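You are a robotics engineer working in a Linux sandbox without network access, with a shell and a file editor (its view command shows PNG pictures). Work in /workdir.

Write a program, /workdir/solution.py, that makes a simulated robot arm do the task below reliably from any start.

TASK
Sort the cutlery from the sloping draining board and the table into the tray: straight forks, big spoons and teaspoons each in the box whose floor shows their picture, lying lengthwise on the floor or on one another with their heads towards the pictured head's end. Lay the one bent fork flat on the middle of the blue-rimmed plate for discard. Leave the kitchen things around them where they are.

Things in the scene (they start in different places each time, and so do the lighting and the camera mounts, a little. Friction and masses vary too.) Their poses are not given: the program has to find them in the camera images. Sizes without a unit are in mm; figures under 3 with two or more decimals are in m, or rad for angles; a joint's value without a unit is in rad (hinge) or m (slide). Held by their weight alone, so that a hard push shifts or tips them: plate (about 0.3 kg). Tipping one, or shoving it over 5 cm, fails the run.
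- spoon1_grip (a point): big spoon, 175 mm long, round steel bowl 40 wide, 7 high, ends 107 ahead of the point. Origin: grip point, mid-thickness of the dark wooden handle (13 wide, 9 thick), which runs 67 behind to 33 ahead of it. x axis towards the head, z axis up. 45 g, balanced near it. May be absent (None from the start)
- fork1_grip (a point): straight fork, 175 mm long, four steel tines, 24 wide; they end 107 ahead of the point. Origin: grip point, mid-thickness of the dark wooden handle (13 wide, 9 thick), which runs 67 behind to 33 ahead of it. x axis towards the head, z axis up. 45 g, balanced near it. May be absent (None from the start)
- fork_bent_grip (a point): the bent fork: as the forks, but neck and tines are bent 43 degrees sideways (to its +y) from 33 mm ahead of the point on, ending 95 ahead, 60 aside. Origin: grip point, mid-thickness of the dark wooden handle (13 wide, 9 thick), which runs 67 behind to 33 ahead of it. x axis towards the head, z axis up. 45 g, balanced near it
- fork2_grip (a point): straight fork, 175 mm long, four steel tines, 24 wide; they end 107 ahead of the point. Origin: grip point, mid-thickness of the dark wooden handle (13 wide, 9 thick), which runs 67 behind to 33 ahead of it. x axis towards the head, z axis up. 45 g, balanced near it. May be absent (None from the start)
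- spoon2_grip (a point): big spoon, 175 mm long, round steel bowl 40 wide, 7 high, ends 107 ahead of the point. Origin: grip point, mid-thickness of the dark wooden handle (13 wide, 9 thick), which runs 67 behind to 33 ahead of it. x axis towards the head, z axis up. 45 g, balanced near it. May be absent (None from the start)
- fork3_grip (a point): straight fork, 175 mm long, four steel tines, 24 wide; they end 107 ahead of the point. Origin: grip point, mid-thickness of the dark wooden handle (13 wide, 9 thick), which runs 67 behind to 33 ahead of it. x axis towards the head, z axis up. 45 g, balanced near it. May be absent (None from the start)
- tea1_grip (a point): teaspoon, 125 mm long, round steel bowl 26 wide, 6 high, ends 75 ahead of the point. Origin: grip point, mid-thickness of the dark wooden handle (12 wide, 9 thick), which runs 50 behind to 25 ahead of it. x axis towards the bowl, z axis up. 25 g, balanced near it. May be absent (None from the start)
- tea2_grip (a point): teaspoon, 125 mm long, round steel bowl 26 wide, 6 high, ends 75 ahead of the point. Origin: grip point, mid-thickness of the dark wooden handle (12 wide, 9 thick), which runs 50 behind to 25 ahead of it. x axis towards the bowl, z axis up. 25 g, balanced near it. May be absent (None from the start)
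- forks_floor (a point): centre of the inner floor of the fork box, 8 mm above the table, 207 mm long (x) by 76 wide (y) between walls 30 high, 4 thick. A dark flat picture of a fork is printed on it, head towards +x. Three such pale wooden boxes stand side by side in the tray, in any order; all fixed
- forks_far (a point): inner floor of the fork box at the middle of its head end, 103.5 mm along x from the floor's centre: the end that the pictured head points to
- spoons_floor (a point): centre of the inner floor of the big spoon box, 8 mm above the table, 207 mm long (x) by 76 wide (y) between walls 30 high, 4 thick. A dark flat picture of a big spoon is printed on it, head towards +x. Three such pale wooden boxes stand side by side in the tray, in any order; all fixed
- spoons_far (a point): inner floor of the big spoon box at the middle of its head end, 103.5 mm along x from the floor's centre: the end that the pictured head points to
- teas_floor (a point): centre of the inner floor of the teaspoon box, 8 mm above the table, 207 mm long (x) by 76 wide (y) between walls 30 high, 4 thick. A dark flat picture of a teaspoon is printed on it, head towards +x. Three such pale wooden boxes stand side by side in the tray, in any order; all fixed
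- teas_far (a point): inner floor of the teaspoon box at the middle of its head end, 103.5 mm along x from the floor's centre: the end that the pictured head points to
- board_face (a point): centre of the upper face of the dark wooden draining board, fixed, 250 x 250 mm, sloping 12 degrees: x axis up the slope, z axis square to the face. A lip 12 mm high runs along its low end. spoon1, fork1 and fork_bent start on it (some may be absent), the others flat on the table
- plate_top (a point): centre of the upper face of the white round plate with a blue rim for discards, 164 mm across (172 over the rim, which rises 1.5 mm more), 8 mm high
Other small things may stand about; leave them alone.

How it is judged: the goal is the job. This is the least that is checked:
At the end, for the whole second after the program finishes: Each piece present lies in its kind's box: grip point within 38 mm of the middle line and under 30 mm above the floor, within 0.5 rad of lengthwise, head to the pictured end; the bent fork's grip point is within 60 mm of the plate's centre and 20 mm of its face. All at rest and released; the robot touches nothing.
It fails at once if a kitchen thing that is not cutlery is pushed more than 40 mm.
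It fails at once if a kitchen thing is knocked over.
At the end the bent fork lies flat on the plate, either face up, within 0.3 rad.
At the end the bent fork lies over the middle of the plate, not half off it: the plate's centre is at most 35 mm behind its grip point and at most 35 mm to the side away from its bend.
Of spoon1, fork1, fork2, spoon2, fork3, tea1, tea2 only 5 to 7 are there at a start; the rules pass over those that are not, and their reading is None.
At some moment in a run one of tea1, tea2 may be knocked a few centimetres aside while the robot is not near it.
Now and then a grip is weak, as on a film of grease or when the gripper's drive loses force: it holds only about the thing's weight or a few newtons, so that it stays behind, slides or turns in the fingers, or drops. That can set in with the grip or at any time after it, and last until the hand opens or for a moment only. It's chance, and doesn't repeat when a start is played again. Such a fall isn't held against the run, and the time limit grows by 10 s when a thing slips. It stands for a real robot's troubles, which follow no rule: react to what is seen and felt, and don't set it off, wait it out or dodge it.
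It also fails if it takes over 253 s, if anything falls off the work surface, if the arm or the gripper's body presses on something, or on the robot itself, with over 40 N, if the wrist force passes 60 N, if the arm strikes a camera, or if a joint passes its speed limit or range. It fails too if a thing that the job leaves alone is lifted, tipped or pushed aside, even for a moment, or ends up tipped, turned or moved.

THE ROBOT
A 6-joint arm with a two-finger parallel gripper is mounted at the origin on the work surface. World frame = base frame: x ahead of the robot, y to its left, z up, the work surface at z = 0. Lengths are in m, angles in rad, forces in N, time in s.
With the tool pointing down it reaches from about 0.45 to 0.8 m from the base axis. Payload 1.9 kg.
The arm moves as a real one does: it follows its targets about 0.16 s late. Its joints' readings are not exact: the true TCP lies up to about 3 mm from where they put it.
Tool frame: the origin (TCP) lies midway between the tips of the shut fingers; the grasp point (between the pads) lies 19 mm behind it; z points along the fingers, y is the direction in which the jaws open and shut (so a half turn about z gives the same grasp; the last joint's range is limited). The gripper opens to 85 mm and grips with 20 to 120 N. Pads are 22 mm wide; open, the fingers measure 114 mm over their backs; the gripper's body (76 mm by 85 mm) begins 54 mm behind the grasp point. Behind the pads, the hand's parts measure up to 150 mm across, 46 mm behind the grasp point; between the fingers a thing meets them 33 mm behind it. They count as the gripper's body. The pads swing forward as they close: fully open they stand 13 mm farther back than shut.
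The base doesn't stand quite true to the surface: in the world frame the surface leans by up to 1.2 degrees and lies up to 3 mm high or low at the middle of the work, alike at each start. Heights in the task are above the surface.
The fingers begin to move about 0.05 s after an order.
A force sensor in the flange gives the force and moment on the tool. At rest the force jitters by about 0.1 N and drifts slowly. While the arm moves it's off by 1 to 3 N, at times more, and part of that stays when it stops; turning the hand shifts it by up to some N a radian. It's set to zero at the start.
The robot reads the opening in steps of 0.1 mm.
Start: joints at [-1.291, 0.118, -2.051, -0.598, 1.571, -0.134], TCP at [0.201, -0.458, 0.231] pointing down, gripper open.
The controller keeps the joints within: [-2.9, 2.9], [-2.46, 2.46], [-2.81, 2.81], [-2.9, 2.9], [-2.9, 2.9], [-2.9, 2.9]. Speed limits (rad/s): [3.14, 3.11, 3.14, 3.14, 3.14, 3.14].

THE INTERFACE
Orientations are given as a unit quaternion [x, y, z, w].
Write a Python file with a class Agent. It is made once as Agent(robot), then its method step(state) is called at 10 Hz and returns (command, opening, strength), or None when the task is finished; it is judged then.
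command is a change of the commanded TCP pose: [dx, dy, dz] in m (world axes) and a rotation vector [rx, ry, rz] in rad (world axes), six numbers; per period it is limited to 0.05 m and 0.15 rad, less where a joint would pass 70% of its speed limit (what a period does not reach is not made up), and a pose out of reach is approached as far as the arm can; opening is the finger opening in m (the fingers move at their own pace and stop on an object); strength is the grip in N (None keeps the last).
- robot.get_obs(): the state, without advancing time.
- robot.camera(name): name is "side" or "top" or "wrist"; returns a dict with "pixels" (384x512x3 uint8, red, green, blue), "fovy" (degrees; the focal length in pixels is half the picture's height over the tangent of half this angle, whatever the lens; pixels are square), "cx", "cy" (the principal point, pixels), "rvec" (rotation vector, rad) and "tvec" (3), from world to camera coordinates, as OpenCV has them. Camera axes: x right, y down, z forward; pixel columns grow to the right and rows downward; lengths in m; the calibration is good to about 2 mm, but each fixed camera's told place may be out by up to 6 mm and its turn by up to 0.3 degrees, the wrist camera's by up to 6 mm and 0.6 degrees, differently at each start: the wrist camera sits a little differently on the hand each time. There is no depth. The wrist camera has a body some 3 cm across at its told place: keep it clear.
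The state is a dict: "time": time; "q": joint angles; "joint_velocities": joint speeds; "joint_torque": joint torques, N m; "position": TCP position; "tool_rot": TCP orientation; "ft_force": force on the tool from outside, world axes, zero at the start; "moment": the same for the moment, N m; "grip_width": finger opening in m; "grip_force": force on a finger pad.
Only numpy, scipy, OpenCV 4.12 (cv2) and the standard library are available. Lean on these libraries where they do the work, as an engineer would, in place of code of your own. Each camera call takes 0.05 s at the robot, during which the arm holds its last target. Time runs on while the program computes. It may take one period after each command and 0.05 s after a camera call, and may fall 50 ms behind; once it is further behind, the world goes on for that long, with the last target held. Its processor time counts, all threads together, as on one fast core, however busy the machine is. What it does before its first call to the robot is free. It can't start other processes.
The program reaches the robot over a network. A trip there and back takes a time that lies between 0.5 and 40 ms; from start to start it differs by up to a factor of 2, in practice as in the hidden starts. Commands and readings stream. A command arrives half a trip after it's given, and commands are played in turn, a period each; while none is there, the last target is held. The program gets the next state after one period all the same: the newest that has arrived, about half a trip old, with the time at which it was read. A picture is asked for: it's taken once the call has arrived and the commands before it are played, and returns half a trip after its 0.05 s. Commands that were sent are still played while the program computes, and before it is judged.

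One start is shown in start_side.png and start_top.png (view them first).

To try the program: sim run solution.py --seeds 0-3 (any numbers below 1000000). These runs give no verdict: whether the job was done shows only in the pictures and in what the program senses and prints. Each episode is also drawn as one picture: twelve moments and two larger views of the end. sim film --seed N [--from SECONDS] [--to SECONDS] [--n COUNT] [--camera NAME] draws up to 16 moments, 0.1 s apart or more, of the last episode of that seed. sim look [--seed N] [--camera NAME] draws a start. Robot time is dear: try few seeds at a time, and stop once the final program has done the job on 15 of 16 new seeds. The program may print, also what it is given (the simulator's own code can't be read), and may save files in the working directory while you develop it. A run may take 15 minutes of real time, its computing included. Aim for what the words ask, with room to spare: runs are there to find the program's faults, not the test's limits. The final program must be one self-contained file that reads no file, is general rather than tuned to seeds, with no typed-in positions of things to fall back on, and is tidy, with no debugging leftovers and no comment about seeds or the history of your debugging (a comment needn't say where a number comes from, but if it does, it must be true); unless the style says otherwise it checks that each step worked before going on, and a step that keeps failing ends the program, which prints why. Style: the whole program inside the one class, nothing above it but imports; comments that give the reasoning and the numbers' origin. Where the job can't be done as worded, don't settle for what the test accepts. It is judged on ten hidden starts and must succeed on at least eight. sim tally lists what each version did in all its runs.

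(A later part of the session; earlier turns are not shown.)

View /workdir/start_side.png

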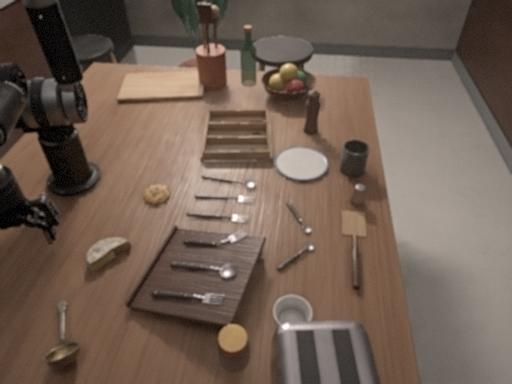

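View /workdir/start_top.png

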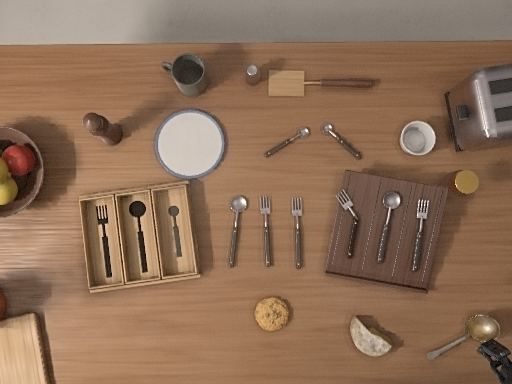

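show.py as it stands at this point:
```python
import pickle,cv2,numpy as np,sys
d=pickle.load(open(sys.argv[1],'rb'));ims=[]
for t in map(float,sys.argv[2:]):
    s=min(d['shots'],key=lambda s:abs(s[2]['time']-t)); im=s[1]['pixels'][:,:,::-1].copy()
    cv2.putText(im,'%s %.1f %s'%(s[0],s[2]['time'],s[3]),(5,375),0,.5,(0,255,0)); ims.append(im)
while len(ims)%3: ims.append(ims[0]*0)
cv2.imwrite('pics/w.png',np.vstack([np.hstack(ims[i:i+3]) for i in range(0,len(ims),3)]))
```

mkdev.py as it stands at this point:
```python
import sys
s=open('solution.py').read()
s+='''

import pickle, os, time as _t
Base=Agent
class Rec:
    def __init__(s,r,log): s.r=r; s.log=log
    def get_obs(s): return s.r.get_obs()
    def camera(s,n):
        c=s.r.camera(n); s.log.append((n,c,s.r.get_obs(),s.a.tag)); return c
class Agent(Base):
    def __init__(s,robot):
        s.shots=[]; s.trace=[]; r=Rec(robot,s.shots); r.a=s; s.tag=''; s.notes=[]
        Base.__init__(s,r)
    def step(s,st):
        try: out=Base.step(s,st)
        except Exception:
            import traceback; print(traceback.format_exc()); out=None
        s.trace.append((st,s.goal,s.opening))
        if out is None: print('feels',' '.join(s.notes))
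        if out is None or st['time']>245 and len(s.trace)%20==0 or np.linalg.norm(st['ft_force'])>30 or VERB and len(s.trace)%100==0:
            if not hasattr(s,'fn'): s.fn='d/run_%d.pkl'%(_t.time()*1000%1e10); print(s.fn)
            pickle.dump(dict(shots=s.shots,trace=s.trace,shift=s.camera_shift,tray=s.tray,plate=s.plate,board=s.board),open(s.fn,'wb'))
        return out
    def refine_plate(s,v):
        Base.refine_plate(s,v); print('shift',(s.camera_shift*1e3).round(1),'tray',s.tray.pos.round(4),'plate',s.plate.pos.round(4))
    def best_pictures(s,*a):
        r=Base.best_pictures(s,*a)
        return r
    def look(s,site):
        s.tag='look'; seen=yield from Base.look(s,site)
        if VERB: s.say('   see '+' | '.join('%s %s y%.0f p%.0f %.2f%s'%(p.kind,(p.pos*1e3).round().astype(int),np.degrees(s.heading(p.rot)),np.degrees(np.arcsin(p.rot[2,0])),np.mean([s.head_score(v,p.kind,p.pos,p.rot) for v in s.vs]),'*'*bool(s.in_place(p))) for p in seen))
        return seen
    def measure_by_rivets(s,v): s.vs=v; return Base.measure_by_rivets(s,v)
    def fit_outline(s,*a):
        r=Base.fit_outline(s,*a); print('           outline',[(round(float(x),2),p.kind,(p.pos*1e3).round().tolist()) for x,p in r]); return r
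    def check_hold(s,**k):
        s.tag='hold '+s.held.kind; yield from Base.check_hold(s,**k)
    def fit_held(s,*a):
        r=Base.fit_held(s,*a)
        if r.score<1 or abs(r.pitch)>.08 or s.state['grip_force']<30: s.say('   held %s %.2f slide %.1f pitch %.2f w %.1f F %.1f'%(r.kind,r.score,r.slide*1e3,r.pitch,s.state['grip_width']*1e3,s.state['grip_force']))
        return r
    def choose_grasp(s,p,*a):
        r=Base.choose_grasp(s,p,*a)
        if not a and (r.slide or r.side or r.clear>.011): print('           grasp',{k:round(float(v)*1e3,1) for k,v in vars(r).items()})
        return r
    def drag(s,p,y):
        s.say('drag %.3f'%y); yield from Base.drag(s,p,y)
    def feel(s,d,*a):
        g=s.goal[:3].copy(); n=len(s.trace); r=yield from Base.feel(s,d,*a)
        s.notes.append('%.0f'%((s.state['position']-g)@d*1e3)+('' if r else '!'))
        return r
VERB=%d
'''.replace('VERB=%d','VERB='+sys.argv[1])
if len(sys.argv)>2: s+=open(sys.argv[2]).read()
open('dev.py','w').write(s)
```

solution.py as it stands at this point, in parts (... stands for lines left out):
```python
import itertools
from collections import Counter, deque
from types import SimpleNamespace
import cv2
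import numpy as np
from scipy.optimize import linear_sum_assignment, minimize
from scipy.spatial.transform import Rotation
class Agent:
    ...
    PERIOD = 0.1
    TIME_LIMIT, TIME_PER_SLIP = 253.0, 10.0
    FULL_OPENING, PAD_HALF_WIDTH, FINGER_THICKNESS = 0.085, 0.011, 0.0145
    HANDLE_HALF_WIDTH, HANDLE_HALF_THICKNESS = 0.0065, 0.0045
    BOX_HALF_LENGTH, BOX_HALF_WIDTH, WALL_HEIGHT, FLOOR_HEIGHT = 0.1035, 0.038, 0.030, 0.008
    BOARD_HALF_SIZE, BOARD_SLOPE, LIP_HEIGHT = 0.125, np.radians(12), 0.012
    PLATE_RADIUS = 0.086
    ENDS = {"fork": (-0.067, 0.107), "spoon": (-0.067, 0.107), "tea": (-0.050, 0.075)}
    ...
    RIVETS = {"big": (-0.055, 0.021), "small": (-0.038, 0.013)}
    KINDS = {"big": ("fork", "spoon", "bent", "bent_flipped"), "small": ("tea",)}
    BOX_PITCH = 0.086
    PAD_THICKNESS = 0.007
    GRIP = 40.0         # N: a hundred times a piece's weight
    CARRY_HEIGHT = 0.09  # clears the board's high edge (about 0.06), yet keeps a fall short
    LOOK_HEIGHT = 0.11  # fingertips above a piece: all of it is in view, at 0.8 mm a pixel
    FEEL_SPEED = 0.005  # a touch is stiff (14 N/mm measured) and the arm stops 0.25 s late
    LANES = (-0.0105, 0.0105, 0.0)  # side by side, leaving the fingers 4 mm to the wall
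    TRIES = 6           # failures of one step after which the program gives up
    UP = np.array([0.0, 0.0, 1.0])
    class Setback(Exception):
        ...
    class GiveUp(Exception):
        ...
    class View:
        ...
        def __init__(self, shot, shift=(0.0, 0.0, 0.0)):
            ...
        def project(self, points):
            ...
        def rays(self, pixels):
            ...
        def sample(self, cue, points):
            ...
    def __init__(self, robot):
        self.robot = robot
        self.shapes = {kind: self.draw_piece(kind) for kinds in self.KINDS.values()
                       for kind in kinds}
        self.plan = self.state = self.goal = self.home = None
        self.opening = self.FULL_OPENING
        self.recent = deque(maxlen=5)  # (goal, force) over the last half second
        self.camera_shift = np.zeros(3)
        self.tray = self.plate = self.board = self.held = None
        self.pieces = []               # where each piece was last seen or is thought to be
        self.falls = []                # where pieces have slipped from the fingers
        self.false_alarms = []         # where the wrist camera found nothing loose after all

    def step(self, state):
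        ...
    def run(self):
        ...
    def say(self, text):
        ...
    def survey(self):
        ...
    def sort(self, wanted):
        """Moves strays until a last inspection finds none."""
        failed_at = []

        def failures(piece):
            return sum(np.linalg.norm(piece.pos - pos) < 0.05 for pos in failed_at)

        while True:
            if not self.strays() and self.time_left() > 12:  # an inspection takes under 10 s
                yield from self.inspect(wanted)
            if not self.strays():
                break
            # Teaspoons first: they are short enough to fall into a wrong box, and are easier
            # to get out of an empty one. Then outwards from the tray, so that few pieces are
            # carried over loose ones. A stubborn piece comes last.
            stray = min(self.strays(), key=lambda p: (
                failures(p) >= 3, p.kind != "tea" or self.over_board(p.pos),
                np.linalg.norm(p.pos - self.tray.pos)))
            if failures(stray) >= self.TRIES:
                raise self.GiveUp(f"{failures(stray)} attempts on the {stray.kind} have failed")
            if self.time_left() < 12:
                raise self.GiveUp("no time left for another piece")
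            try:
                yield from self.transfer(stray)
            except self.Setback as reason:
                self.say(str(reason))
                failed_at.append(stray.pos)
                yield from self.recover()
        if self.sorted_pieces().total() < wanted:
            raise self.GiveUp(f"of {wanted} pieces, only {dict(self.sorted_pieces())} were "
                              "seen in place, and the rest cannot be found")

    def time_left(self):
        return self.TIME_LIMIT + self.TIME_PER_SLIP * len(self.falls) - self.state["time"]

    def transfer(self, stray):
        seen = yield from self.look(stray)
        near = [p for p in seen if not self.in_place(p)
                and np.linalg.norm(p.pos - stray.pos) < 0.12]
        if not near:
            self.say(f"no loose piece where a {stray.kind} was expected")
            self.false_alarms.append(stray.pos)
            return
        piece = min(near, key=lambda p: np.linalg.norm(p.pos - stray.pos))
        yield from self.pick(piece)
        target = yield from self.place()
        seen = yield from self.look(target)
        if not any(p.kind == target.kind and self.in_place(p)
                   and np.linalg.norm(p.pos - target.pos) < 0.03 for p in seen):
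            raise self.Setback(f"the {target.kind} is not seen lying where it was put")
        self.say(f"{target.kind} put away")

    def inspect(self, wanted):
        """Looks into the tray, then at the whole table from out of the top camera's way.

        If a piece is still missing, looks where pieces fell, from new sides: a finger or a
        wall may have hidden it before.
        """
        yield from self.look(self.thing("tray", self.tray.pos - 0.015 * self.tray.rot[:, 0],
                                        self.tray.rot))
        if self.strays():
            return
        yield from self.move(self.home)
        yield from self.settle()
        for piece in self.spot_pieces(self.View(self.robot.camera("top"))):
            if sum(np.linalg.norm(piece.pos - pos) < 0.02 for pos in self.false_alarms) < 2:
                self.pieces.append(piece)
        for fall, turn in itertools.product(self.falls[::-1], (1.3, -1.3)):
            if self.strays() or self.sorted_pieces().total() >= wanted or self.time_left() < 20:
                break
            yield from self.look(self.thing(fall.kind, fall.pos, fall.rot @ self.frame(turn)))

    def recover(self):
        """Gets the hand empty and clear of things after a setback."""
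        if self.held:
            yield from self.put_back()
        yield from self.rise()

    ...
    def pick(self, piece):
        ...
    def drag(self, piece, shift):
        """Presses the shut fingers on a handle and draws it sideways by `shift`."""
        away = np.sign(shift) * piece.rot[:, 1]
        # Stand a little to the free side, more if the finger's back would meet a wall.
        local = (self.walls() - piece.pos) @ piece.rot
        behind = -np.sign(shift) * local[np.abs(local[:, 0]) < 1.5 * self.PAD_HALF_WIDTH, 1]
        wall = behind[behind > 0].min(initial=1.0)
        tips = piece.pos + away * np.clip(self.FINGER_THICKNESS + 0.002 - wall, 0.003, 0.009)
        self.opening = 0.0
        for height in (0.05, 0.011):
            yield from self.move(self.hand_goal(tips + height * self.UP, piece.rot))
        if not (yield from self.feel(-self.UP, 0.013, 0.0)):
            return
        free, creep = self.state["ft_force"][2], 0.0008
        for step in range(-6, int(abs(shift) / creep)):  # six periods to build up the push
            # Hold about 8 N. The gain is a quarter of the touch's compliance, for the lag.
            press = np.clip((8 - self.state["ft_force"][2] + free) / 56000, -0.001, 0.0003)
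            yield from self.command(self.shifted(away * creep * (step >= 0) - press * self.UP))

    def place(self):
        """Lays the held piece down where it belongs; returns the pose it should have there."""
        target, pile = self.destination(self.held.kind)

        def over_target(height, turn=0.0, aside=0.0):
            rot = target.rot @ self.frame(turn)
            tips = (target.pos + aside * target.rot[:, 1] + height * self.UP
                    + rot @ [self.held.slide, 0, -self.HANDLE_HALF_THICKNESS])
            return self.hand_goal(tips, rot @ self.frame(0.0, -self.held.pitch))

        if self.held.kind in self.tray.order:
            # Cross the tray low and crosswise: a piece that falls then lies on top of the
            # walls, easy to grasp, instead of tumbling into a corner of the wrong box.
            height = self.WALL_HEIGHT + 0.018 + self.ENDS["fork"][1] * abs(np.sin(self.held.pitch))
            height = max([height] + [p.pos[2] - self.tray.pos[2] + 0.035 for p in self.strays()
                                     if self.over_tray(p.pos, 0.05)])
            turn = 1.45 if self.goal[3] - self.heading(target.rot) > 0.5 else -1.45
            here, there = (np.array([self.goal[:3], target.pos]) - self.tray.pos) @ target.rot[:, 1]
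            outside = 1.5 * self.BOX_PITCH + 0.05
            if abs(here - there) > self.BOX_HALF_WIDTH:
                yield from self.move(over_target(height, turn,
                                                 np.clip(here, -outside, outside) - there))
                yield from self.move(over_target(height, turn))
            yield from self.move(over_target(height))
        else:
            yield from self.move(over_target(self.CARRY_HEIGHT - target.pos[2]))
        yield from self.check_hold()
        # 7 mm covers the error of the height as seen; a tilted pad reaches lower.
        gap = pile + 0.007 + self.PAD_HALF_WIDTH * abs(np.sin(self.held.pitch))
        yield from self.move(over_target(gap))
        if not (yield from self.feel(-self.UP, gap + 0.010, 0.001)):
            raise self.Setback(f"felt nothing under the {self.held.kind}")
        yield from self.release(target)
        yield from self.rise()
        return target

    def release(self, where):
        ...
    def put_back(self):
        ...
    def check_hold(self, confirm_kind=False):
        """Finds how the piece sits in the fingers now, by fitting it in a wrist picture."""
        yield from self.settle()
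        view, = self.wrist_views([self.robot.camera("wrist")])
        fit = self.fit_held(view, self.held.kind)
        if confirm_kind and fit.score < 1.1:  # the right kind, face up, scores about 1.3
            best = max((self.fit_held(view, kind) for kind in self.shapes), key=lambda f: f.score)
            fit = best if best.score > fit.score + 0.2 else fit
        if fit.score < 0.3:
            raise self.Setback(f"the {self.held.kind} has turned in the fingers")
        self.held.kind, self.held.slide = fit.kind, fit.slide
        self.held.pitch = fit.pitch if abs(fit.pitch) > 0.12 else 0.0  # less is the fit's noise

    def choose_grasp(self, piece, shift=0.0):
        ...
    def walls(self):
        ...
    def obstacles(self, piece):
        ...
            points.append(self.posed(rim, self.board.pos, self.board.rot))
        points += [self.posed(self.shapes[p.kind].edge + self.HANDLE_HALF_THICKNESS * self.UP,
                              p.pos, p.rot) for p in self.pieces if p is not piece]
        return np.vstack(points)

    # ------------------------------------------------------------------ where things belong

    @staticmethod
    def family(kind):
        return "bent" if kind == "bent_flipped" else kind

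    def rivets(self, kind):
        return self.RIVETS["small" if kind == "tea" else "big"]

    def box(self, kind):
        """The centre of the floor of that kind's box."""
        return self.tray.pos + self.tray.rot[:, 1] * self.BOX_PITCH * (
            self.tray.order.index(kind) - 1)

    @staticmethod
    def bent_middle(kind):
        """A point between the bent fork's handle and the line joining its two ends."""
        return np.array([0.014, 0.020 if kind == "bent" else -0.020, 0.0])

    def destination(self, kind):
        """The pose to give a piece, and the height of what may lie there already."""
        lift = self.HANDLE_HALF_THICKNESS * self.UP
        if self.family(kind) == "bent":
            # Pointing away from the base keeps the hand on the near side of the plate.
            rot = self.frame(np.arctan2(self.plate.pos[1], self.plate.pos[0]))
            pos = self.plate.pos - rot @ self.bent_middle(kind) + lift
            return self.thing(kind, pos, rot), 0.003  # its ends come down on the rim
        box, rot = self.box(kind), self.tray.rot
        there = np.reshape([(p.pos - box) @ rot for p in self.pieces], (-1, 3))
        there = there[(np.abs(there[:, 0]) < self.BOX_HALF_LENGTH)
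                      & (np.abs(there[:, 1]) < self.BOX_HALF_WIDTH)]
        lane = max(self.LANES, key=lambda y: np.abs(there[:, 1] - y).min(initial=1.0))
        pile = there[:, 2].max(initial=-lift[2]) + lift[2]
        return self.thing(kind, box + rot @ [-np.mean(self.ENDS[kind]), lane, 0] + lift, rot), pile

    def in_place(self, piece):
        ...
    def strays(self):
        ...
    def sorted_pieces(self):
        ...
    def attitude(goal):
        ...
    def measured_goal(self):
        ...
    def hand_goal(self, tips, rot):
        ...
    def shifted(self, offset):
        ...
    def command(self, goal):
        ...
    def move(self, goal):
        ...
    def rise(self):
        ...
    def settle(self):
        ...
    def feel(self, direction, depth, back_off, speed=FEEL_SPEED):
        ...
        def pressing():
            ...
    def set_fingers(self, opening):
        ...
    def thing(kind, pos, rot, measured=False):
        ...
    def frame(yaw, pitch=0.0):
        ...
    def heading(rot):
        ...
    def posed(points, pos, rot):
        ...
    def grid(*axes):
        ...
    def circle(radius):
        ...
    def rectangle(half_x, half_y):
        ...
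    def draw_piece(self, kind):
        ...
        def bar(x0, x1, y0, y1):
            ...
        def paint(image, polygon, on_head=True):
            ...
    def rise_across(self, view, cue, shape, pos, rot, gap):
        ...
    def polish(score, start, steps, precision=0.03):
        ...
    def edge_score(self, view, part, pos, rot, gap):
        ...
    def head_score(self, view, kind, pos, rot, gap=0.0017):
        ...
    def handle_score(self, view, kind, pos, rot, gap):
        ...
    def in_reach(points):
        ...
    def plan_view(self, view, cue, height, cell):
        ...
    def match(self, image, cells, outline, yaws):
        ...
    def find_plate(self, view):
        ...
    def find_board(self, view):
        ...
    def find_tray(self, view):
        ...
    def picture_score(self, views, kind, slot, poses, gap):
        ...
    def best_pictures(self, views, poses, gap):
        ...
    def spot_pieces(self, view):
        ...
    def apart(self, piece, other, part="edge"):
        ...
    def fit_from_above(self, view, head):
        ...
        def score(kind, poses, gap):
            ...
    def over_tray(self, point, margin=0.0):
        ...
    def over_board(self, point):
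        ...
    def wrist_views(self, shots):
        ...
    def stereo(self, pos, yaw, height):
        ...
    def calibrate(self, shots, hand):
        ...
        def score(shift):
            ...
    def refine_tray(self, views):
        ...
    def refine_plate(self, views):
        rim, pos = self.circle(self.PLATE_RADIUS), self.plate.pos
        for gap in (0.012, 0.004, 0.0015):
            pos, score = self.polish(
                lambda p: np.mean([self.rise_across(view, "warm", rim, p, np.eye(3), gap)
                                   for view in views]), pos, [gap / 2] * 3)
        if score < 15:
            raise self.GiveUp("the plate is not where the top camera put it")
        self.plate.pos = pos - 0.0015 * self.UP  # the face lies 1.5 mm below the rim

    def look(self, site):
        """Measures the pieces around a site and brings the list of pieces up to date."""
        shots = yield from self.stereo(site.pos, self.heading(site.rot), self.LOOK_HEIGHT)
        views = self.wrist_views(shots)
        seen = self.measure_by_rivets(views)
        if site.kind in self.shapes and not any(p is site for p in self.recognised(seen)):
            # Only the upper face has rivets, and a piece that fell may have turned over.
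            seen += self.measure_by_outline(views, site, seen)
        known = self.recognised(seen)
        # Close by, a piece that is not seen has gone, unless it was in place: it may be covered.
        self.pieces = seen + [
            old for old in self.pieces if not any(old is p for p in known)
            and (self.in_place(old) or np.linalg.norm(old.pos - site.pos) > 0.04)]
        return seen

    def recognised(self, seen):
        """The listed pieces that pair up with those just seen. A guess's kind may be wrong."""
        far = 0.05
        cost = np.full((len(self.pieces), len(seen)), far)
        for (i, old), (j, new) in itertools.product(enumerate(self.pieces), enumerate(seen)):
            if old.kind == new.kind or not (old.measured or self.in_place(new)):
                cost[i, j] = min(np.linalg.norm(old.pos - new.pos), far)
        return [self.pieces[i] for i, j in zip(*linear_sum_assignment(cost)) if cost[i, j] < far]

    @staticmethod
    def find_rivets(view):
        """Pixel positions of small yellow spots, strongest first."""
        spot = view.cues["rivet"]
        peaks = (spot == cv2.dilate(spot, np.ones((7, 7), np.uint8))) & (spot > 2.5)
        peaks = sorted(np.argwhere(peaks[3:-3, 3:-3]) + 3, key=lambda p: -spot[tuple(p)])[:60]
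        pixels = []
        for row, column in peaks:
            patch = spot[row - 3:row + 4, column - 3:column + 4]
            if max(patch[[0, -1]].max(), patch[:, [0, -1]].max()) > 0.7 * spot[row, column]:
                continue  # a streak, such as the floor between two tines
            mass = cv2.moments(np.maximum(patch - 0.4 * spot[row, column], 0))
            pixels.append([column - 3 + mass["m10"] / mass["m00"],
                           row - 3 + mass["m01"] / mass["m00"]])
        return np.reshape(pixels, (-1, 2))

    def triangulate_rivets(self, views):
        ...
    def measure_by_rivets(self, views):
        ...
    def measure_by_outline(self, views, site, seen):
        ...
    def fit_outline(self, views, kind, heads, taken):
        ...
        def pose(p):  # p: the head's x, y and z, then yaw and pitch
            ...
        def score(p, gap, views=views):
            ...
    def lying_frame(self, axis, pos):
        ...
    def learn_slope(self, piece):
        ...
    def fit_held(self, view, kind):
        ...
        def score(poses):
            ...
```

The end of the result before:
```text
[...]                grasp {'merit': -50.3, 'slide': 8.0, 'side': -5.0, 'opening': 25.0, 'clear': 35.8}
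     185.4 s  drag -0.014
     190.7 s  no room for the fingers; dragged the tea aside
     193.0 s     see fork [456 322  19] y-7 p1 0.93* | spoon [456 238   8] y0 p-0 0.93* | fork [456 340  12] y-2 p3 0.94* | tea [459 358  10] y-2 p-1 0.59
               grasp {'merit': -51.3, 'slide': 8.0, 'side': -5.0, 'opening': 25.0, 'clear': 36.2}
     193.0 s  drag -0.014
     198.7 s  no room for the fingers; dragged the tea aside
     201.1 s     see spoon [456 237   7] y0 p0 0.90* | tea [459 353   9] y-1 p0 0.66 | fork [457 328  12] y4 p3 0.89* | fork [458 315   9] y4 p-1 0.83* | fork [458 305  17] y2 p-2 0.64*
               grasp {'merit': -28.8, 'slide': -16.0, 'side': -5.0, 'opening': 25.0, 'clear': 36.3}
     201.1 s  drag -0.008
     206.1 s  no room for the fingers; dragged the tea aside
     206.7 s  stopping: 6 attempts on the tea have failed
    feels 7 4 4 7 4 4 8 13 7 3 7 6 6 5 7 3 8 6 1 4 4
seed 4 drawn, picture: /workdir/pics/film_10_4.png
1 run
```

```bash
cd /workdir; python3 - <<'E'
import pickle,numpy as np
d=pickle.load(open('d/run_9220443672.pkl','rb'))
for st,g,o in d['trace'][::2]:
    if 25.5<st['time']<30.6 or 56.5<st['time']<61.2: print('%.1f'%st['time'],(st['position']*1e3).round(1),(g[2]*1e3).round(1),st['ft_force'].round(1),round(st['grip_width']*1e3,1))
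E
sim film --seed 4 --from 23.5 --to 31.5 --n 9 --camera wrist
```

```text
25.5 [458.3 353.9  21.2] 18.9 [ 2.8 -1.6  0.4] 0.0
25.7 [458.1 353.8  19.9] 17.9 [ 3.  -1.2  0.3] 0.0
25.9 [458.1 353.8  18.9] 16.9 [ 3.3 -1.3  0.8] 0.0
26.1 [458.1 353.8  17.9] 15.9 [ 3.1 -1.   0.6] 0.0
26.3 [458.1 353.8  16.9] 14.9 [ 3.  -1.1  0.2] 0.0
26.5 [458.5 354.   16.3] 15.9 [ 1.6 -1.9  4.7] -0.0
26.7 [458.7 354.2  16.3] 15.9 [ 1.3 -1.7  6.5] -0.0
26.9 [458.7 354.2  16.3] 16.4 [ 1.4 -1.8  6.5] -0.0
27.1 [458.7 354.2  16.3] 17.4 [ 1.4 -1.8  6.4] -0.0
27.3 [458.7 354.1  16.4] 17.8 [ 2.4 -1.4  2.3] -0.0
27.5 [458.5 354.   17.3] 17.4 [ 3.  -1.3  0.2] 0.0
27.7 [458.7 354.1  18.2] 17.1 [ 2.9 -1.5  0.2] 0.0
27.9 [458.7 354.1  18.2] 16.7 [ 3.1 -1.2 -0. ] 0.0
28.1 [458.5 354.   18. ] 16.3 [ 3.2 -1.1  0. ] 0.0
28.3 [456.7 353.   16.8] 16.0 [ 3.3 -1.4  0.2] 0.0
28.5 [456.7 352.   16.9] 15.6 [ 3.1 -1.4  0.1] 0.0
28.7 [457.5 349.6  16.7] 15.3 [ 3.  -1.3  0.4] 0.0
28.9 [457.8 347.6  16.4] 14.9 [ 2.8 -0.8  0.1] 0.0
29.1 [458.  346.1  16.2] 14.6 [3.  0.2 1.8] 0.0
29.3 [458.1 344.6  16.1] 14.3 [2.5 0.1 4.8] 0.0
29.5 [458.2 343.3  15.9] 14.3 [0.9 0.2 8.7] 0.0
29.7 [457.1 340.6  14.4] 13.9 [ 3.2 -1.1 -0.3] 0.0
29.9 [457.3 339.2  14.3] 13.5 [ 3.1 -1.2  0.1] 0.0
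30.1 [457.3 337.7  14. ] 13.1 [ 2.9 -1.  -0.2] 0.0
30.3 [457.4 336.2  13.8] 12.8 [ 3.1 -0.6 -0.4] 0.0
30.5 [457.2 334.5  13.3] 32.8 [ 3.4 -0.8 -0.1] 0.0
56.5 [458.1 225.7  20. ] 17.6 [ 3.3 -1.5  0. ] 0.0
56.7 [457.9 225.7  18.7] 16.6 [ 3.5 -1.8  0.1] 0.0
56.9 [457.9 225.7  17.6] 15.6 [ 3.3 -1.4 -0. ] 0.0
57.1 [457.9 225.6  16.6] 14.6 [ 3.6 -1.5  0.3] 0.0
57.3 [457.9 225.7  15.6] 13.6 [ 3.4 -1.6  0.4] 0.0
57.5 [458.3 225.9  15.2] 15.1 [ 2.1 -1.8  5.8] 0.0
57.7 [458.3 225.9  15.1] 15.1 [ 2.2 -1.4  5.2] 0.0
57.9 [458.3 225.9  15.2] 16.1 [ 4.5 -1.8  4.2] 0.0
58.1 [457.9 225.8  15.6] 15.8 [ 3.3 -1.6 -0.1] 0.0
58.3 [458.2 225.9  16.4] 15.5 [ 3.2 -1.4 -0.2] 0.0
58.5 [458.2 225.9  16.4] 15.2 [ 3.2 -1.6  0.2] 0.0
58.7 [458.2 226.   16.5] 14.9 [ 3.3 -1.3  0.1] 0.0
58.9 [457.8 226.9  16.5] 14.5 [ 3.4 -1.4  0.2] 0.0
59.1 [457.  228.2  15.3] 14.2 [ 3.6 -1.2  0.1] 0.0
59.3 [457.8 230.1  15.2] 14.0 [ 3.3 -2.2  2.2] 0.0
59.5 [458.3 231.8  15.2] 13.7 [ 3.2 -2.3  3.1] 0.0
59.7 [458.6 233.4  15.2] 13.6 [ 3.2 -3.1  6.1] 0.0
59.9 [458.8 235.   15.2] 13.5 [ 3.3 -3.9  7. ] 0.0
60.1 [458.9 236.6  15.2] 13.5 [ 3.3 -3.8  7.4] 0.0
60.3 [458.9 238.2  15.2] 13.4 [ 3.1 -3.7  8. ] 0.0
60.5 [459.  239.8  15.2] 13.4 [ 2.7 -3.9  8.4] 0.0
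60.7 [459.  241.4  15.2] 13.4 [ 3.2 -3.8  8.8] 0.0
60.9 [459.1 243.   15.3] 13.4 [ 3.6 -4.3  8.6] 0.0
61.1 [459.1 244.6  15.3] 19.0 [ 3.2 -4.4  8.5] 0.0
picture: /workdir/pics/part_1_4.png
```

```bash
cd /workdir; python3 - <<'E'
s=open('solution.py').read()
def rep(a,b):
    global s
    assert a in s,a
    s=s.replace(a,b)
def between(a,b,new):
    global s
    i=s.index(a); j=s.index(b,i); s=s[:i]+new+s[j:]
between("        if not (yield from self.feel(-self.UP, 0.013, 0.0)):","    def place(self",'''        yield from self.settle()
        free, left = self.state["ft_force"][2], abs(shift)
        for _ in range(80):
            push = self.state["ft_force"][2] - free
            # Hold about 10 N, with a gain of a quarter of a touch's compliance, for the lag.
            down = np.clip((10 - push) / 56000, -0.001, 0.0004) if push > 2.5 else 0.0004
            across = 0.0008 * (push > 6)
            left -= across
            if left < 0 or self.goal[2] < piece.pos[2] - 0.003:
                break
            yield from self.command(self.shifted(across * away - down * self.UP))

''')
rep('''                cost[i, j] = min(np.linalg.norm(old.pos - new.pos), far)
''','''                distance = np.linalg.norm(old.pos - new.pos)
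                # A piece in place is likelier to have been covered than to have moved.
                moved = distance > 0.004 and self.in_place(old)
                cost[i, j] = min(distance + 0.015 * moved, far)
''')
open('solution.py','w').write(s)
E
python3 mkdev.py 0; sim run dev.py --seeds 5-8
```

```text
seed 5: ran (129.61 s, 1.59 s of it while the program computed)
  peaks (forces smoothed over 0.04 s; joint_speed as a share of its limit): {'wrist_N': 24.97, 'joint_speed': 0.62}
  printed:
    shift [-0.8  6.2 -0.4] tray [0.4958 0.256  0.0089] plate [0.6934 0.1279 0.0047]
       7.9 s  6 pieces; boxes from right to left: ('fork', 'tea', 'spoon')
      28.5 s  tea put away
      46.9 s  fork put away
      66.3 s  fork put away
      84.5 s  fork put away
     101.6 s  bent put away
     122.8 s  spoon put away
     127.8 s  done: {'spoon': 1, 'fork': 3, 'tea': 2, 'bent': 1}
    feels 10 8 8 9 9 9 8 3 8 7 9 7
    d/run_9220864975.pkl
seed 6: ran (150.11 s, 2.33 s of it while the program computed)
  peaks (forces smoothed over 0.04 s; joint_speed as a share of its limit): {'wrist_N': 27.26, 'joint_speed': 0.55}
  printed:
    shift [-1.4  0.4  4.9] tray [0.4792 0.2579 0.0091] plate [0.692  0.1201 0.0047]
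       8.1 s  7 pieces; boxes from right to left: ('spoon', 'fork', 'tea')
      27.9 s  tea put away
      47.0 s  fork put away
               outline [(0.35, 'fork', [459.0, 261.0, 11.0]), (0.24, 'fork', [460.0, 264.0, 10.0]), (0.41, 'fork', [458.0, 259.0, 12.0]), (0.64, 'fork', [458.0, 247.0, 8.0])]
      66.3 s  fork put away
    d/run_9220808509.pkl
      86.1 s  spoon put away
     102.9 s  bent put away
               outline [(0.28, 'fork', [460.0, 263.0, 13.0]), (0.31, 'fork', [460.0, 261.0, 11.0]), (0.2, 'fork', [468.0, 171.0, 22.0]), (0.15, 'fork', [475.0, 256.0, 2.0])]
     122.0 s  fork put away
     142.7 s  spoon put away
     148.3 s  stopping: of 7 pieces, only {'tea': 1, 'spoon': 2, 'fork': 1, 'bent': 1} were seen in place, and the rest cannot be found
    feels 9 6 8 8 8 7 8 10 9 8 9 2 10 6
seed 7: ran (132.6 s, 1.98 s of it while the program computed)
  peaks (forces smoothed over 0.04 s; joint_speed as a share of its limit): {'wrist_N': 27.19, 'joint_speed': 0.5}
  printed:
    shift [2.1 1.1 2.3] tray [0.4824 0.2827 0.0092] plate [0.6965 0.1109 0.0044]
       8.5 s  6 pieces; boxes from right to left: ('fork', 'spoon', 'tea')
      29.5 s  tea put away
      48.7 s  fork put away
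      67.8 s  spoon put away
      88.1 s  fork put away
     105.5 s  bent put away
     125.2 s  fork put away
     130.9 s  done: {'spoon': 1, 'fork': 3, 'tea': 2, 'bent': 1}
    feels 9 6 8 9 8 9 9 12 9 7 9 5
    d/run_9220857614.pkl
seed 8: ran (171.42 s, 2.42 s of it while the program computed)
  peaks (forces smoothed over 0.04 s; joint_speed as a share of its limit): {'wrist_N': 25.51, 'joint_speed': 0.53}
  printed:
    shift [ 2.7 -0.6  2. ] tray [0.4786 0.2807 0.0087] plate [0.7011 0.1459 0.0045]
       8.8 s  8 pieces; boxes from right to left: ('fork', 'spoon', 'tea')
      28.6 s  tea put away
      50.2 s  tea put away
      68.6 s  fork put away
      87.3 s  fork put away
     106.3 s  spoon put away
     125.5 s  spoon put away
     144.7 s  fork put away
     163.0 s  bent put away
     169.5 s  done: {'spoon': 2, 'tea': 3, 'fork': 3, 'bent': 1}
    feels 9 6 10 7 8 9 8 9 8 7 8 3 8 4 10 8
    d/run_9220905808.pkl
seed 5 drawn, picture: /workdir/pics/film_14_5.png
seed 6 drawn, picture: /workdir/pics/film_14_6.png
seed 7 drawn, picture: /workdir/pics/film_14_7.png
seed 8 drawn, picture: /workdir/pics/film_14_8.png
4 run
```

```bash
cd /workdir; cat > v9.py <<'E'
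import pickle,cv2,numpy as np,sys
from solution import Agent
d=pickle.load(open(sys.argv[1],'rb'));a=Agent(None);a.camera_shift=d['shift'];a.tray=d['tray'];a.plate=d['plate'];a.board=d['board']
S=d['shots']
for t in map(float,sys.argv[2:]):
    i=min(range(len(S)),key=lambda i:abs(S[i][2]['time']-t)); V=a.wrist_views([S[i-1][1],S[i][1]])
    print('T',t)
    for v in V:
        r=a.find_rivets(v); print([(int(u),int(w),round(float(v.cues['rivet'][int(round(w)),int(round(u))]),1)) for u,w in r])
    print([(p*1e3).round().tolist() for p,_ in a.triangulate_rivets(V)])
    print([(p.kind,(p.pos*1e3).round().tolist(),round(float(a.head_score(V[0],p.kind,p.pos,p.rot)),2),a.in_place(p)) for p in a.measure_by_rivets(V)])
E
python3 v9.py d/run_9220808509.pkl 47 66 121.6 144;python3 v9.py d/run_9220864975.pkl 28.5 46.9 66.3 84.5 122.8 124.5 | grep "^\[('\|^T"; python3 show.py d/run_9220808509.pkl 47 65.2 66 120.8 121.6 144
```

View /workdir/pics/w.png

```text
T 47.0
[(184, 153, 10.2), (188, 211, 9.8), (289, 151, 8.5), (286, 235, 7.4)]
[(134, 189, 11.6), (126, 128, 10.7), (234, 126, 8.3), (236, 214, 7.5)]
[[481.0, 334.0, 16.0], [431.0, 336.0, 16.0], [479.0, 248.0, 14.0], [403.0, 251.0, 13.0]]
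[('fork', [458.0, 249.0, 9.0], 0.93, np.True_), ('tea', [468.0, 335.0, 11.0], 0.92, np.True_)]
T 66.0
[(288, 151, 10.8), (286, 236, 10.6), (209, 153, 9.8), (316, 151, 9.0), (213, 211, 8.7), (311, 235, 7.0)]
[(159, 189, 10.9), (153, 128, 10.6), (233, 126, 10.4), (262, 126, 8.6), (262, 214, 7.8)]
[[480.0, 270.0, 17.0], [481.0, 334.0, 16.0], [479.0, 247.0, 15.0], [430.0, 336.0, 15.0], [403.0, 250.0, 14.0]]
[('fork', [458.0, 248.0, 10.0], 0.89, np.True_), ('tea', [468.0, 335.0, 11.0], 0.9, np.True_)]
T 121.6
[(160, 190, 15.2), (264, 188, 14.8), (168, 262, 12.8), (437, 186, 10.9), (301, 187, 10.9), (270, 351, 10.8), (416, 290, 8.1)]
[(289, 154, 10.8), (287, 241, 10.3), (210, 153, 9.6), (317, 150, 8.8), (213, 211, 8.5), (420, 150, 8.4), (311, 235, 6.6), (405, 234, 5.9)]
[[481.0, 335.0, 13.0], [475.0, 269.0, 1.0], [430.0, 336.0, 15.0], [476.0, 163.0, 14.0], [479.0, 247.0, 13.0], [400.0, 165.0, 13.0]]
[('spoon', [455.0, 163.0, 9.0], 0.74, np.True_), ('tea', [468.0, 335.0, 9.0], 0.84, np.True_)]
T 144.0
[(58, 189, 11.6), (45, 128, 11.5), (164, 214, 10.5), (118, 129, 10.2), (235, 128, 10.1), (155, 126, 10.1), (262, 126, 9.8), (237, 215, 8.1), (262, 214, 7.8), (132, 220, 6.9)]
[(215, 136, 12.4), (145, 196, 12.2), (137, 135, 11.2), (356, 133, 10.4), (330, 135, 10.3), (247, 133, 8.8), (248, 222, 8.6), (322, 222, 7.6), (347, 221, 6.9)]
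[[431.0, 335.0, 16.0], [482.0, 334.0, 16.0], [403.0, 250.0, 13.0], [480.0, 271.0, 26.0], [476.0, 183.0, 18.0], [479.0, 247.0, 14.0], [476.0, 161.0, 13.0], [400.0, 185.0, 13.0], [400.0, 164.0, 13.0]]
[('tea', [469.0, 334.0, 12.0], 0.71, np.True_), ('spoon', [455.0, 184.0, 12.0], 0.94, np.True_), ('fork', [458.0, 248.0, 10.0], 0.77, np.True_), ('spoon', [455.0, 162.0, 9.0], 0.75, np.True_)]
T 28.5
[('tea', [482.0, 247.0, 10.0], 0.96, np.True_)]
T 46.9
[('fork', [466.0, 162.0, 9.0], 0.95, np.True_), ('tea', [520.0, 233.0, 10.0], 0.76, np.True_)]
T 66.3
[('fork', [466.0, 161.0, 9.0], 0.88, np.True_), ('fork', [469.0, 184.0, 11.0], 0.87, np.True_), ('tea', [519.0, 233.0, 11.0], 0.77, np.True_)]
T 84.5
[('fork', [466.0, 170.0, 19.0], 0.6, np.True_), ('tea', [519.0, 233.0, 11.0], 0.76, np.True_), ('fork', [466.0, 160.0, 7.0], 0.63, np.True_), ('fork', [469.0, 184.0, 11.0], 0.7, np.True_)]
T 122.8
[('spoon', [484.0, 333.0, 11.0], 0.95, np.True_), ('tea', [518.0, 234.0, 10.0], 0.66, np.True_), ('fork', [467.0, 185.0, 12.0], 0.5, np.True_), ('fork', [464.0, 170.0, 19.0], 0.48, np.True_)]
T 124.5
[('spoon', [484.0, 333.0, 11.0], 0.96, np.True_), ('fork', [465.0, 171.0, 21.0], 0.81, np.True_), ('fork', [468.0, 184.0, 11.0], 0.77, np.True_), ('tea', [518.0, 234.0, 10.0], 0.79, np.True_)]
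```

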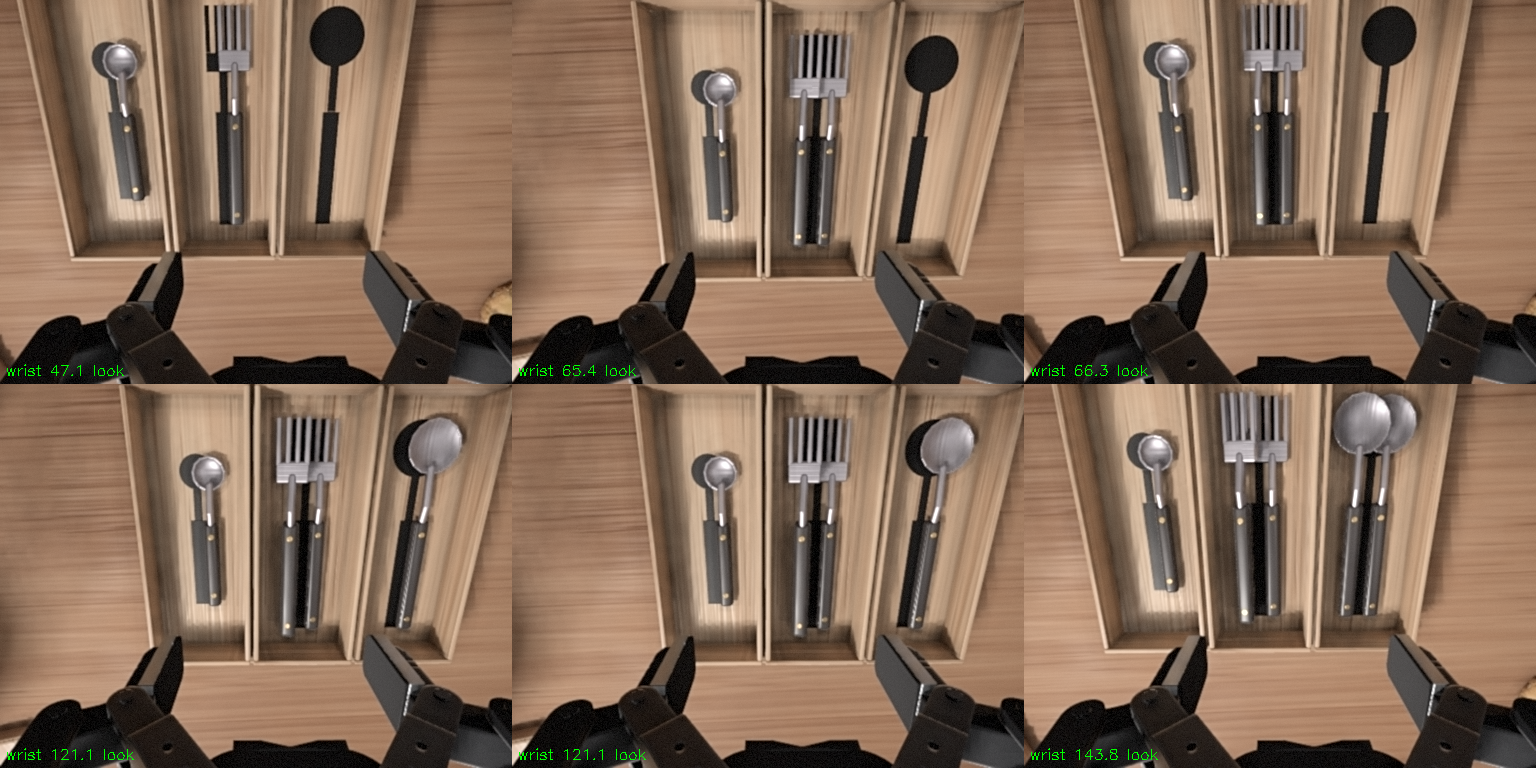

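```bash
cd /workdir; python3 - <<'E'
s=open('solution.py').read()
def rep(a,b):
    global s
    assert a in s,a
    s=s.replace(a,b)
def between(a,b,new):
    global s
    i=s.index(a); j=s.index(b,i); s=s[:i]+new+s[j:]
rep('''            if max(patch[[0, -1]].max(), patch[:, [0, -1]].max()) > 0.7 * spot[row, column]:
''','''            both_ways = np.minimum(patch, patch[::-1, ::-1])
            if max(both_ways[0].max(), both_ways[:, 0].max()) > 0.6 * spot[row, column]:
''')
between("    def transfer","    def recover",'''    def transfer(self, stray):
        piece = yield from self.look(stray)
        if piece is None:
            self.say(f"no {stray.kind} where one was expected")
            self.false_alarms.append(stray.pos)
        elif self.in_place(piece):
            self.say(f"the {piece.kind} already lies in its place")
        else:
            yield from self.pick(piece)
            target = yield from self.place()
            piece = yield from self.look(target)
            if piece is None or not self.in_place(piece):
                raise self.Setback(f"the {target.kind} is not seen lying as it should")
            self.say(f"{piece.kind} put away")

    def inspect(self, wanted):
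        """Looks at the whole table from out of the top camera's way, then into the tray.

        If a piece is still missing, looks where pieces fell, from new sides: a finger or a
        wall may have hidden it before.
        """
        yield from self.move(self.home)
        yield from self.settle()
        for piece in self.spot_pieces(self.View(self.robot.camera("top"))):
            if sum(np.linalg.norm(piece.pos - pos) < 0.02 for pos in self.false_alarms) < 2:
                self.pieces.append(piece)
        if self.strays():
            return
        yield from self.look(self.thing("tray", self.tray.pos - 0.015 * self.tray.rot[:, 0],
                                        self.tray.rot))
        for fall, turn in itertools.product(self.falls[::-1], (1.3, -1.3)):
            if self.strays() or self.sorted_pieces().total() >= wanted or self.time_left() < 20:
                break
            yield from self.look(self.thing(fall.kind, fall.pos, fall.rot @ self.frame(turn)))

''')
rep("self.time_left() > 12:  # an inspection takes under 10 s","self.time_left() > 15:  # an inspection takes about 10 s")
between("    def look(self","    @staticmethod\n    def find_rivets",'''    def look(self, site):
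        """Measures the pieces around a site and brings the list of pieces up to date.

        If the site is a listed piece, returns it as now seen, or else None.
        """
        shots = yield from self.stereo(site.pos, self.heading(site.rot), self.LOOK_HEIGHT)
        views = self.wrist_views(shots)
        seen = self.measure_by_rivets(views)
        if site.kind in self.shapes and id(site) not in self.recognise(seen):
            # Only the upper face has rivets, and a piece that fell may have turned over.
            seen += self.measure_by_outline(views, site, seen)
        now = self.recognise(seen)
        # Close by, a piece that is not seen has gone, unless it was in place: it may be covered.
        self.pieces = seen + [
            old for old in self.pieces if id(old) not in now
            and (self.in_place(old) or np.linalg.norm(old.pos - site.pos) > 0.04)]
        return now.get(id(site))

    def recognise(self, seen):
        """Pairs listed pieces, by their id, with those just seen. A guess's kind may be wrong."""
        far = 0.08  # more than a knock or a bounce usually moves a piece
        cost = np.full((len(self.pieces), len(seen)), far)
        for (i, old), (j, new) in itertools.product(enumerate(self.pieces), enumerate(seen)):
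            if old.kind == new.kind or not (old.measured or self.in_place(new)):
                distance = np.linalg.norm(old.pos - new.pos)
                # A piece in place is likelier to have been covered than to have moved.
                moved = distance > 0.004 and self.in_place(old)
                cost[i, j] = min(distance + 0.015 * moved, far)
        return {id(self.pieces[i]): seen[j] for i, j in zip(*linear_sum_assignment(cost))
                if cost[i, j] < far}

''')
rep("for p in self.pieces], (-1, 3))","for p in self.pieces + self.laid], (-1, 3))")
rep('''        self.falls = [] ''','''        self.laid = []                 # where pieces were put, in case one is not seen there
        self.falls = [] ''')
rep('''        yield from self.release(target)
''','''        self.laid.append(target)
        yield from self.release(target)
''')
rep("        self.plate.pos = pos - 0.0015 * self.UP  # the face lies 1.5 mm below the rim\n","        self.plate.pos = pos\n")
rep("0.003  # its ends come down on the rim","0.005  # its ends come down on the rim")
open('solution.py','w').write(s)
s=open('mkdev.py').read()
s=s.replace("s.tag='look'; seen=yield from Base.look(s,site)","s.tag='look'; r=yield from Base.look(s,site); seen=[p for p in s.pieces if p.measured and any(p is q for q in s.lastseen)]").replace("        return seen\n","        return r\n    def recognise(s,seen): s.lastseen=seen; return Base.recognise(s,seen)\n")
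open('mkdev.py','w').write(s)
E
python3 v9.py d/run_9220808509.pkl 47 66 122 144 | grep "^\[('"; python3 v9.py d/run_9219721387.pkl 43 110.2 123.4| grep "^\[('"
python3 mkdev.py 1 inj4.py; sim run dev.py --seeds 9 | cut -c1-230
```

```text
[('fork', [458.0, 249.0, 9.0], 0.93, np.True_), ('tea', [468.0, 335.0, 11.0], 0.92, np.True_)]
[('fork', [458.0, 248.0, 10.0], 0.89, np.True_), ('tea', [468.0, 335.0, 11.0], 0.9, np.True_), ('fork', [459.0, 271.0, 13.0], 0.71, np.True_)]
[('spoon', [454.0, 163.0, 8.0], 0.85, np.True_), ('fork', [459.0, 272.0, 22.0], 0.88, np.True_), ('tea', [468.0, 335.0, 11.0], 0.9, np.True_), ('fork', [458.0, 248.0, 10.0], 0.85, np.True_)]
[('tea', [469.0, 334.0, 12.0], 0.71, np.True_), ('spoon', [455.0, 184.0, 12.0], 0.94, np.True_), ('fork', [458.0, 248.0, 10.0], 0.77, np.True_), ('fork', [459.0, 272.0, 21.0], 0.57, np.True_), ('spoon', [455.0, 162.0, 9.0], 0.75, np.True_)]
[('spoon', [475.0, 174.0, 10.0], 0.84, np.True_), ('fork', [476.0, 310.0, 10.0], 0.7, np.True_)]
[('tea', [523.0, 313.0, 29.0], 0.94, np.False_)]
[('tea', [523.0, 313.0, 29.0], 0.98, np.False_), ('spoon', [476.0, 175.0, 11.0], 0.79, np.True_)]
seed 9: ran (200.17 s, 2.27 s of it while the program computed)
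  peaks (forces smoothed over 0.04 s; joint_speed as a share of its limit): {'wrist_N': 24.81, 'joint_speed': 0.49}
  printed:
    shift [-1.9  1.   2. ] tray [0.4938 0.264  0.0093] plate [0.7003 0.1372 0.0068]
       8.1 s  6 pieces; boxes from right to left: ('spoon', 'tea', 'fork')
      11.2 s     see tea [ 680 -247   -2] y-55 p0 0.98
    d/run_9220971261.pkl
      21.6 s  INJECT wall
      22.3 s  test
               outline [(0.18, 'tea', [466.0, 377.0, 13.0]), (0.07, 'tea', [189.0, 529.0, -9.0]), (0.06, 'tea', [199.0, 519.0, 18.0]), (0.18, 'tea', [466.0, 376.0, 11.0])]
      24.6 s     see 
      24.6 s  no tea where one was expected
      27.8 s     see spoon [477 -33   0] y-5 p1 0.94 | fork [ 488 -103   -1] y-5 p1 0.96
      36.1 s  INJECT wall
      36.8 s  test
      39.1 s     see spoon [473 278  10] y5 p0 0.84 | tea [466 375  12] y2 p2 0.51
               grasp {'merit': 0.8, 'slide': 0.0, 'side': -5.0, 'opening': 25.0, 'clear': 37.5}
      61.1 s     see spoon [481 166   9] y4 p1 0.93* | tea [437 337  10] y13 p-1 0.81
      61.1 s  spoon put away
      63.5 s     see tea [436 337  11] y12 p1 0.96
               grasp {'merit': 2.6, 'slide': 8.0, 'side': 5.0, 'opening': 30.0, 'clear': 36.9}
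      86.0 s     see spoon [480 166   9] y4 p1 0.87* | tea [483 253  11] y4 p1 0.99*
      86.0 s  tea put away
      88.7 s     see fork [ 488 -103   -1] y-5 p2 0.99 | spoon [ 452 -231   35] y13 p12 0.79
      96.6 s  INJECT wall
      97.3 s  test
      99.6 s     see tea [483 253  10] y4 p-0 0.84* | spoon [481 166   9] y4 p1 0.83* | fork [480 148  12] y5 p4 0.85
               grasp {'merit': -56.0, 'slide': -15.0, 'side': -2.0, 'opening': 30.0, 'clear': 37.7}
      99.6 s  drag 0.020
     106.0 s  no room for the fingers; dragged the fork aside
     108.5 s     see tea [483 253  10] y4 p1 0.79* | fork [481 167  13] y10 p3 0.92 | spoon [479 181   9] y11 p2 0.76*
               grasp {'merit': -7.4, 'slide': 0.0, 'side': -2.0, 'opening': 20.0, 'clear': 35.6}
     117.8 s     held spoon 0.70 slide 2.3 pitch -0.52 w 10.1 F 39.0
     117.8 s     held bent 0.26 slide -21.9 pitch 0.02 w 10.1 F 39.0
     117.8 s     held bent_flipped 0.36 slide -38.1 pitch -0.57 w 10.1 F 39.0
     123.1 s     held fork 1.15 slide 0.4 pitch -0.10 w 10.1 F 39.0
     127.9 s     see tea [483 253  11] y4 p-0 0.91* | fork [469 338  11] y4 p1 0.98* | spoon [479 181   9] y11 p1 0.41*
     127.9 s  fork put away
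     131.4 s     see spoon [ 453 -230   37] y13 p12 0.96 | fork [ 459 -306   34] y9 p12 0.97 | bent [ 472 -392   33] y3 p12 0.95
               outline [(0.25, 'spoon', [477.0, 202.0, 11.0]), (0.15, 'spoon', [477.0, 201.0, 36.0]), (0.26, 'spoon', [466.0, 336.0, 16.0]), (0.2, 'spoon', [481.0, 183.0, 11.0])]
     148.5 s     see tea [483 253  11] y4 p1 0.93* | fork [469 338  11] y3 p1 0.89* | spoon [480 181  10] y11 p2 0.80*
     148.5 s  the spoon is not seen lying as it should
     151.9 s     see bent [ 471 -392   33] y3 p12 0.96 | fork [ 459 -306   34] y9 p14 0.94
     170.3 s     see tea [482 253  10] y4 p1 0.90* | fork [469 337  12] y4 p1 0.93* | fork [468 359  13] y4 p1 0.91* | spoon [479 182  11] y11 p2 0.26*
     170.3 s  fork put away
     174.2 s     see bent [ 472 -392   34] y3 p13 0.98
     190.3 s     see bent [691 114  10] y11 p1 0.53*
     190.3 s  bent put away
     198.7 s     see tea [483 253  11] y4 p0 0.97* | fork [469 337  11] y4 p0 0.94* | fork [468 359  13] y4 p1 0.69* | spoon [479 181  10] y11 p1 0.66*
     198.7 s  stopping: of 6 pieces, only {'tea': 1, 'fork': 2, 'spoon': 1, 'bent': 1} were seen in place, and the rest cannot be found
    feels 10 9 37 10 37 8 9 29 1 10 9 10 11 10 11
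seed 9 drawn, picture: /workdir/pics/film_15_9.png
1 run
```

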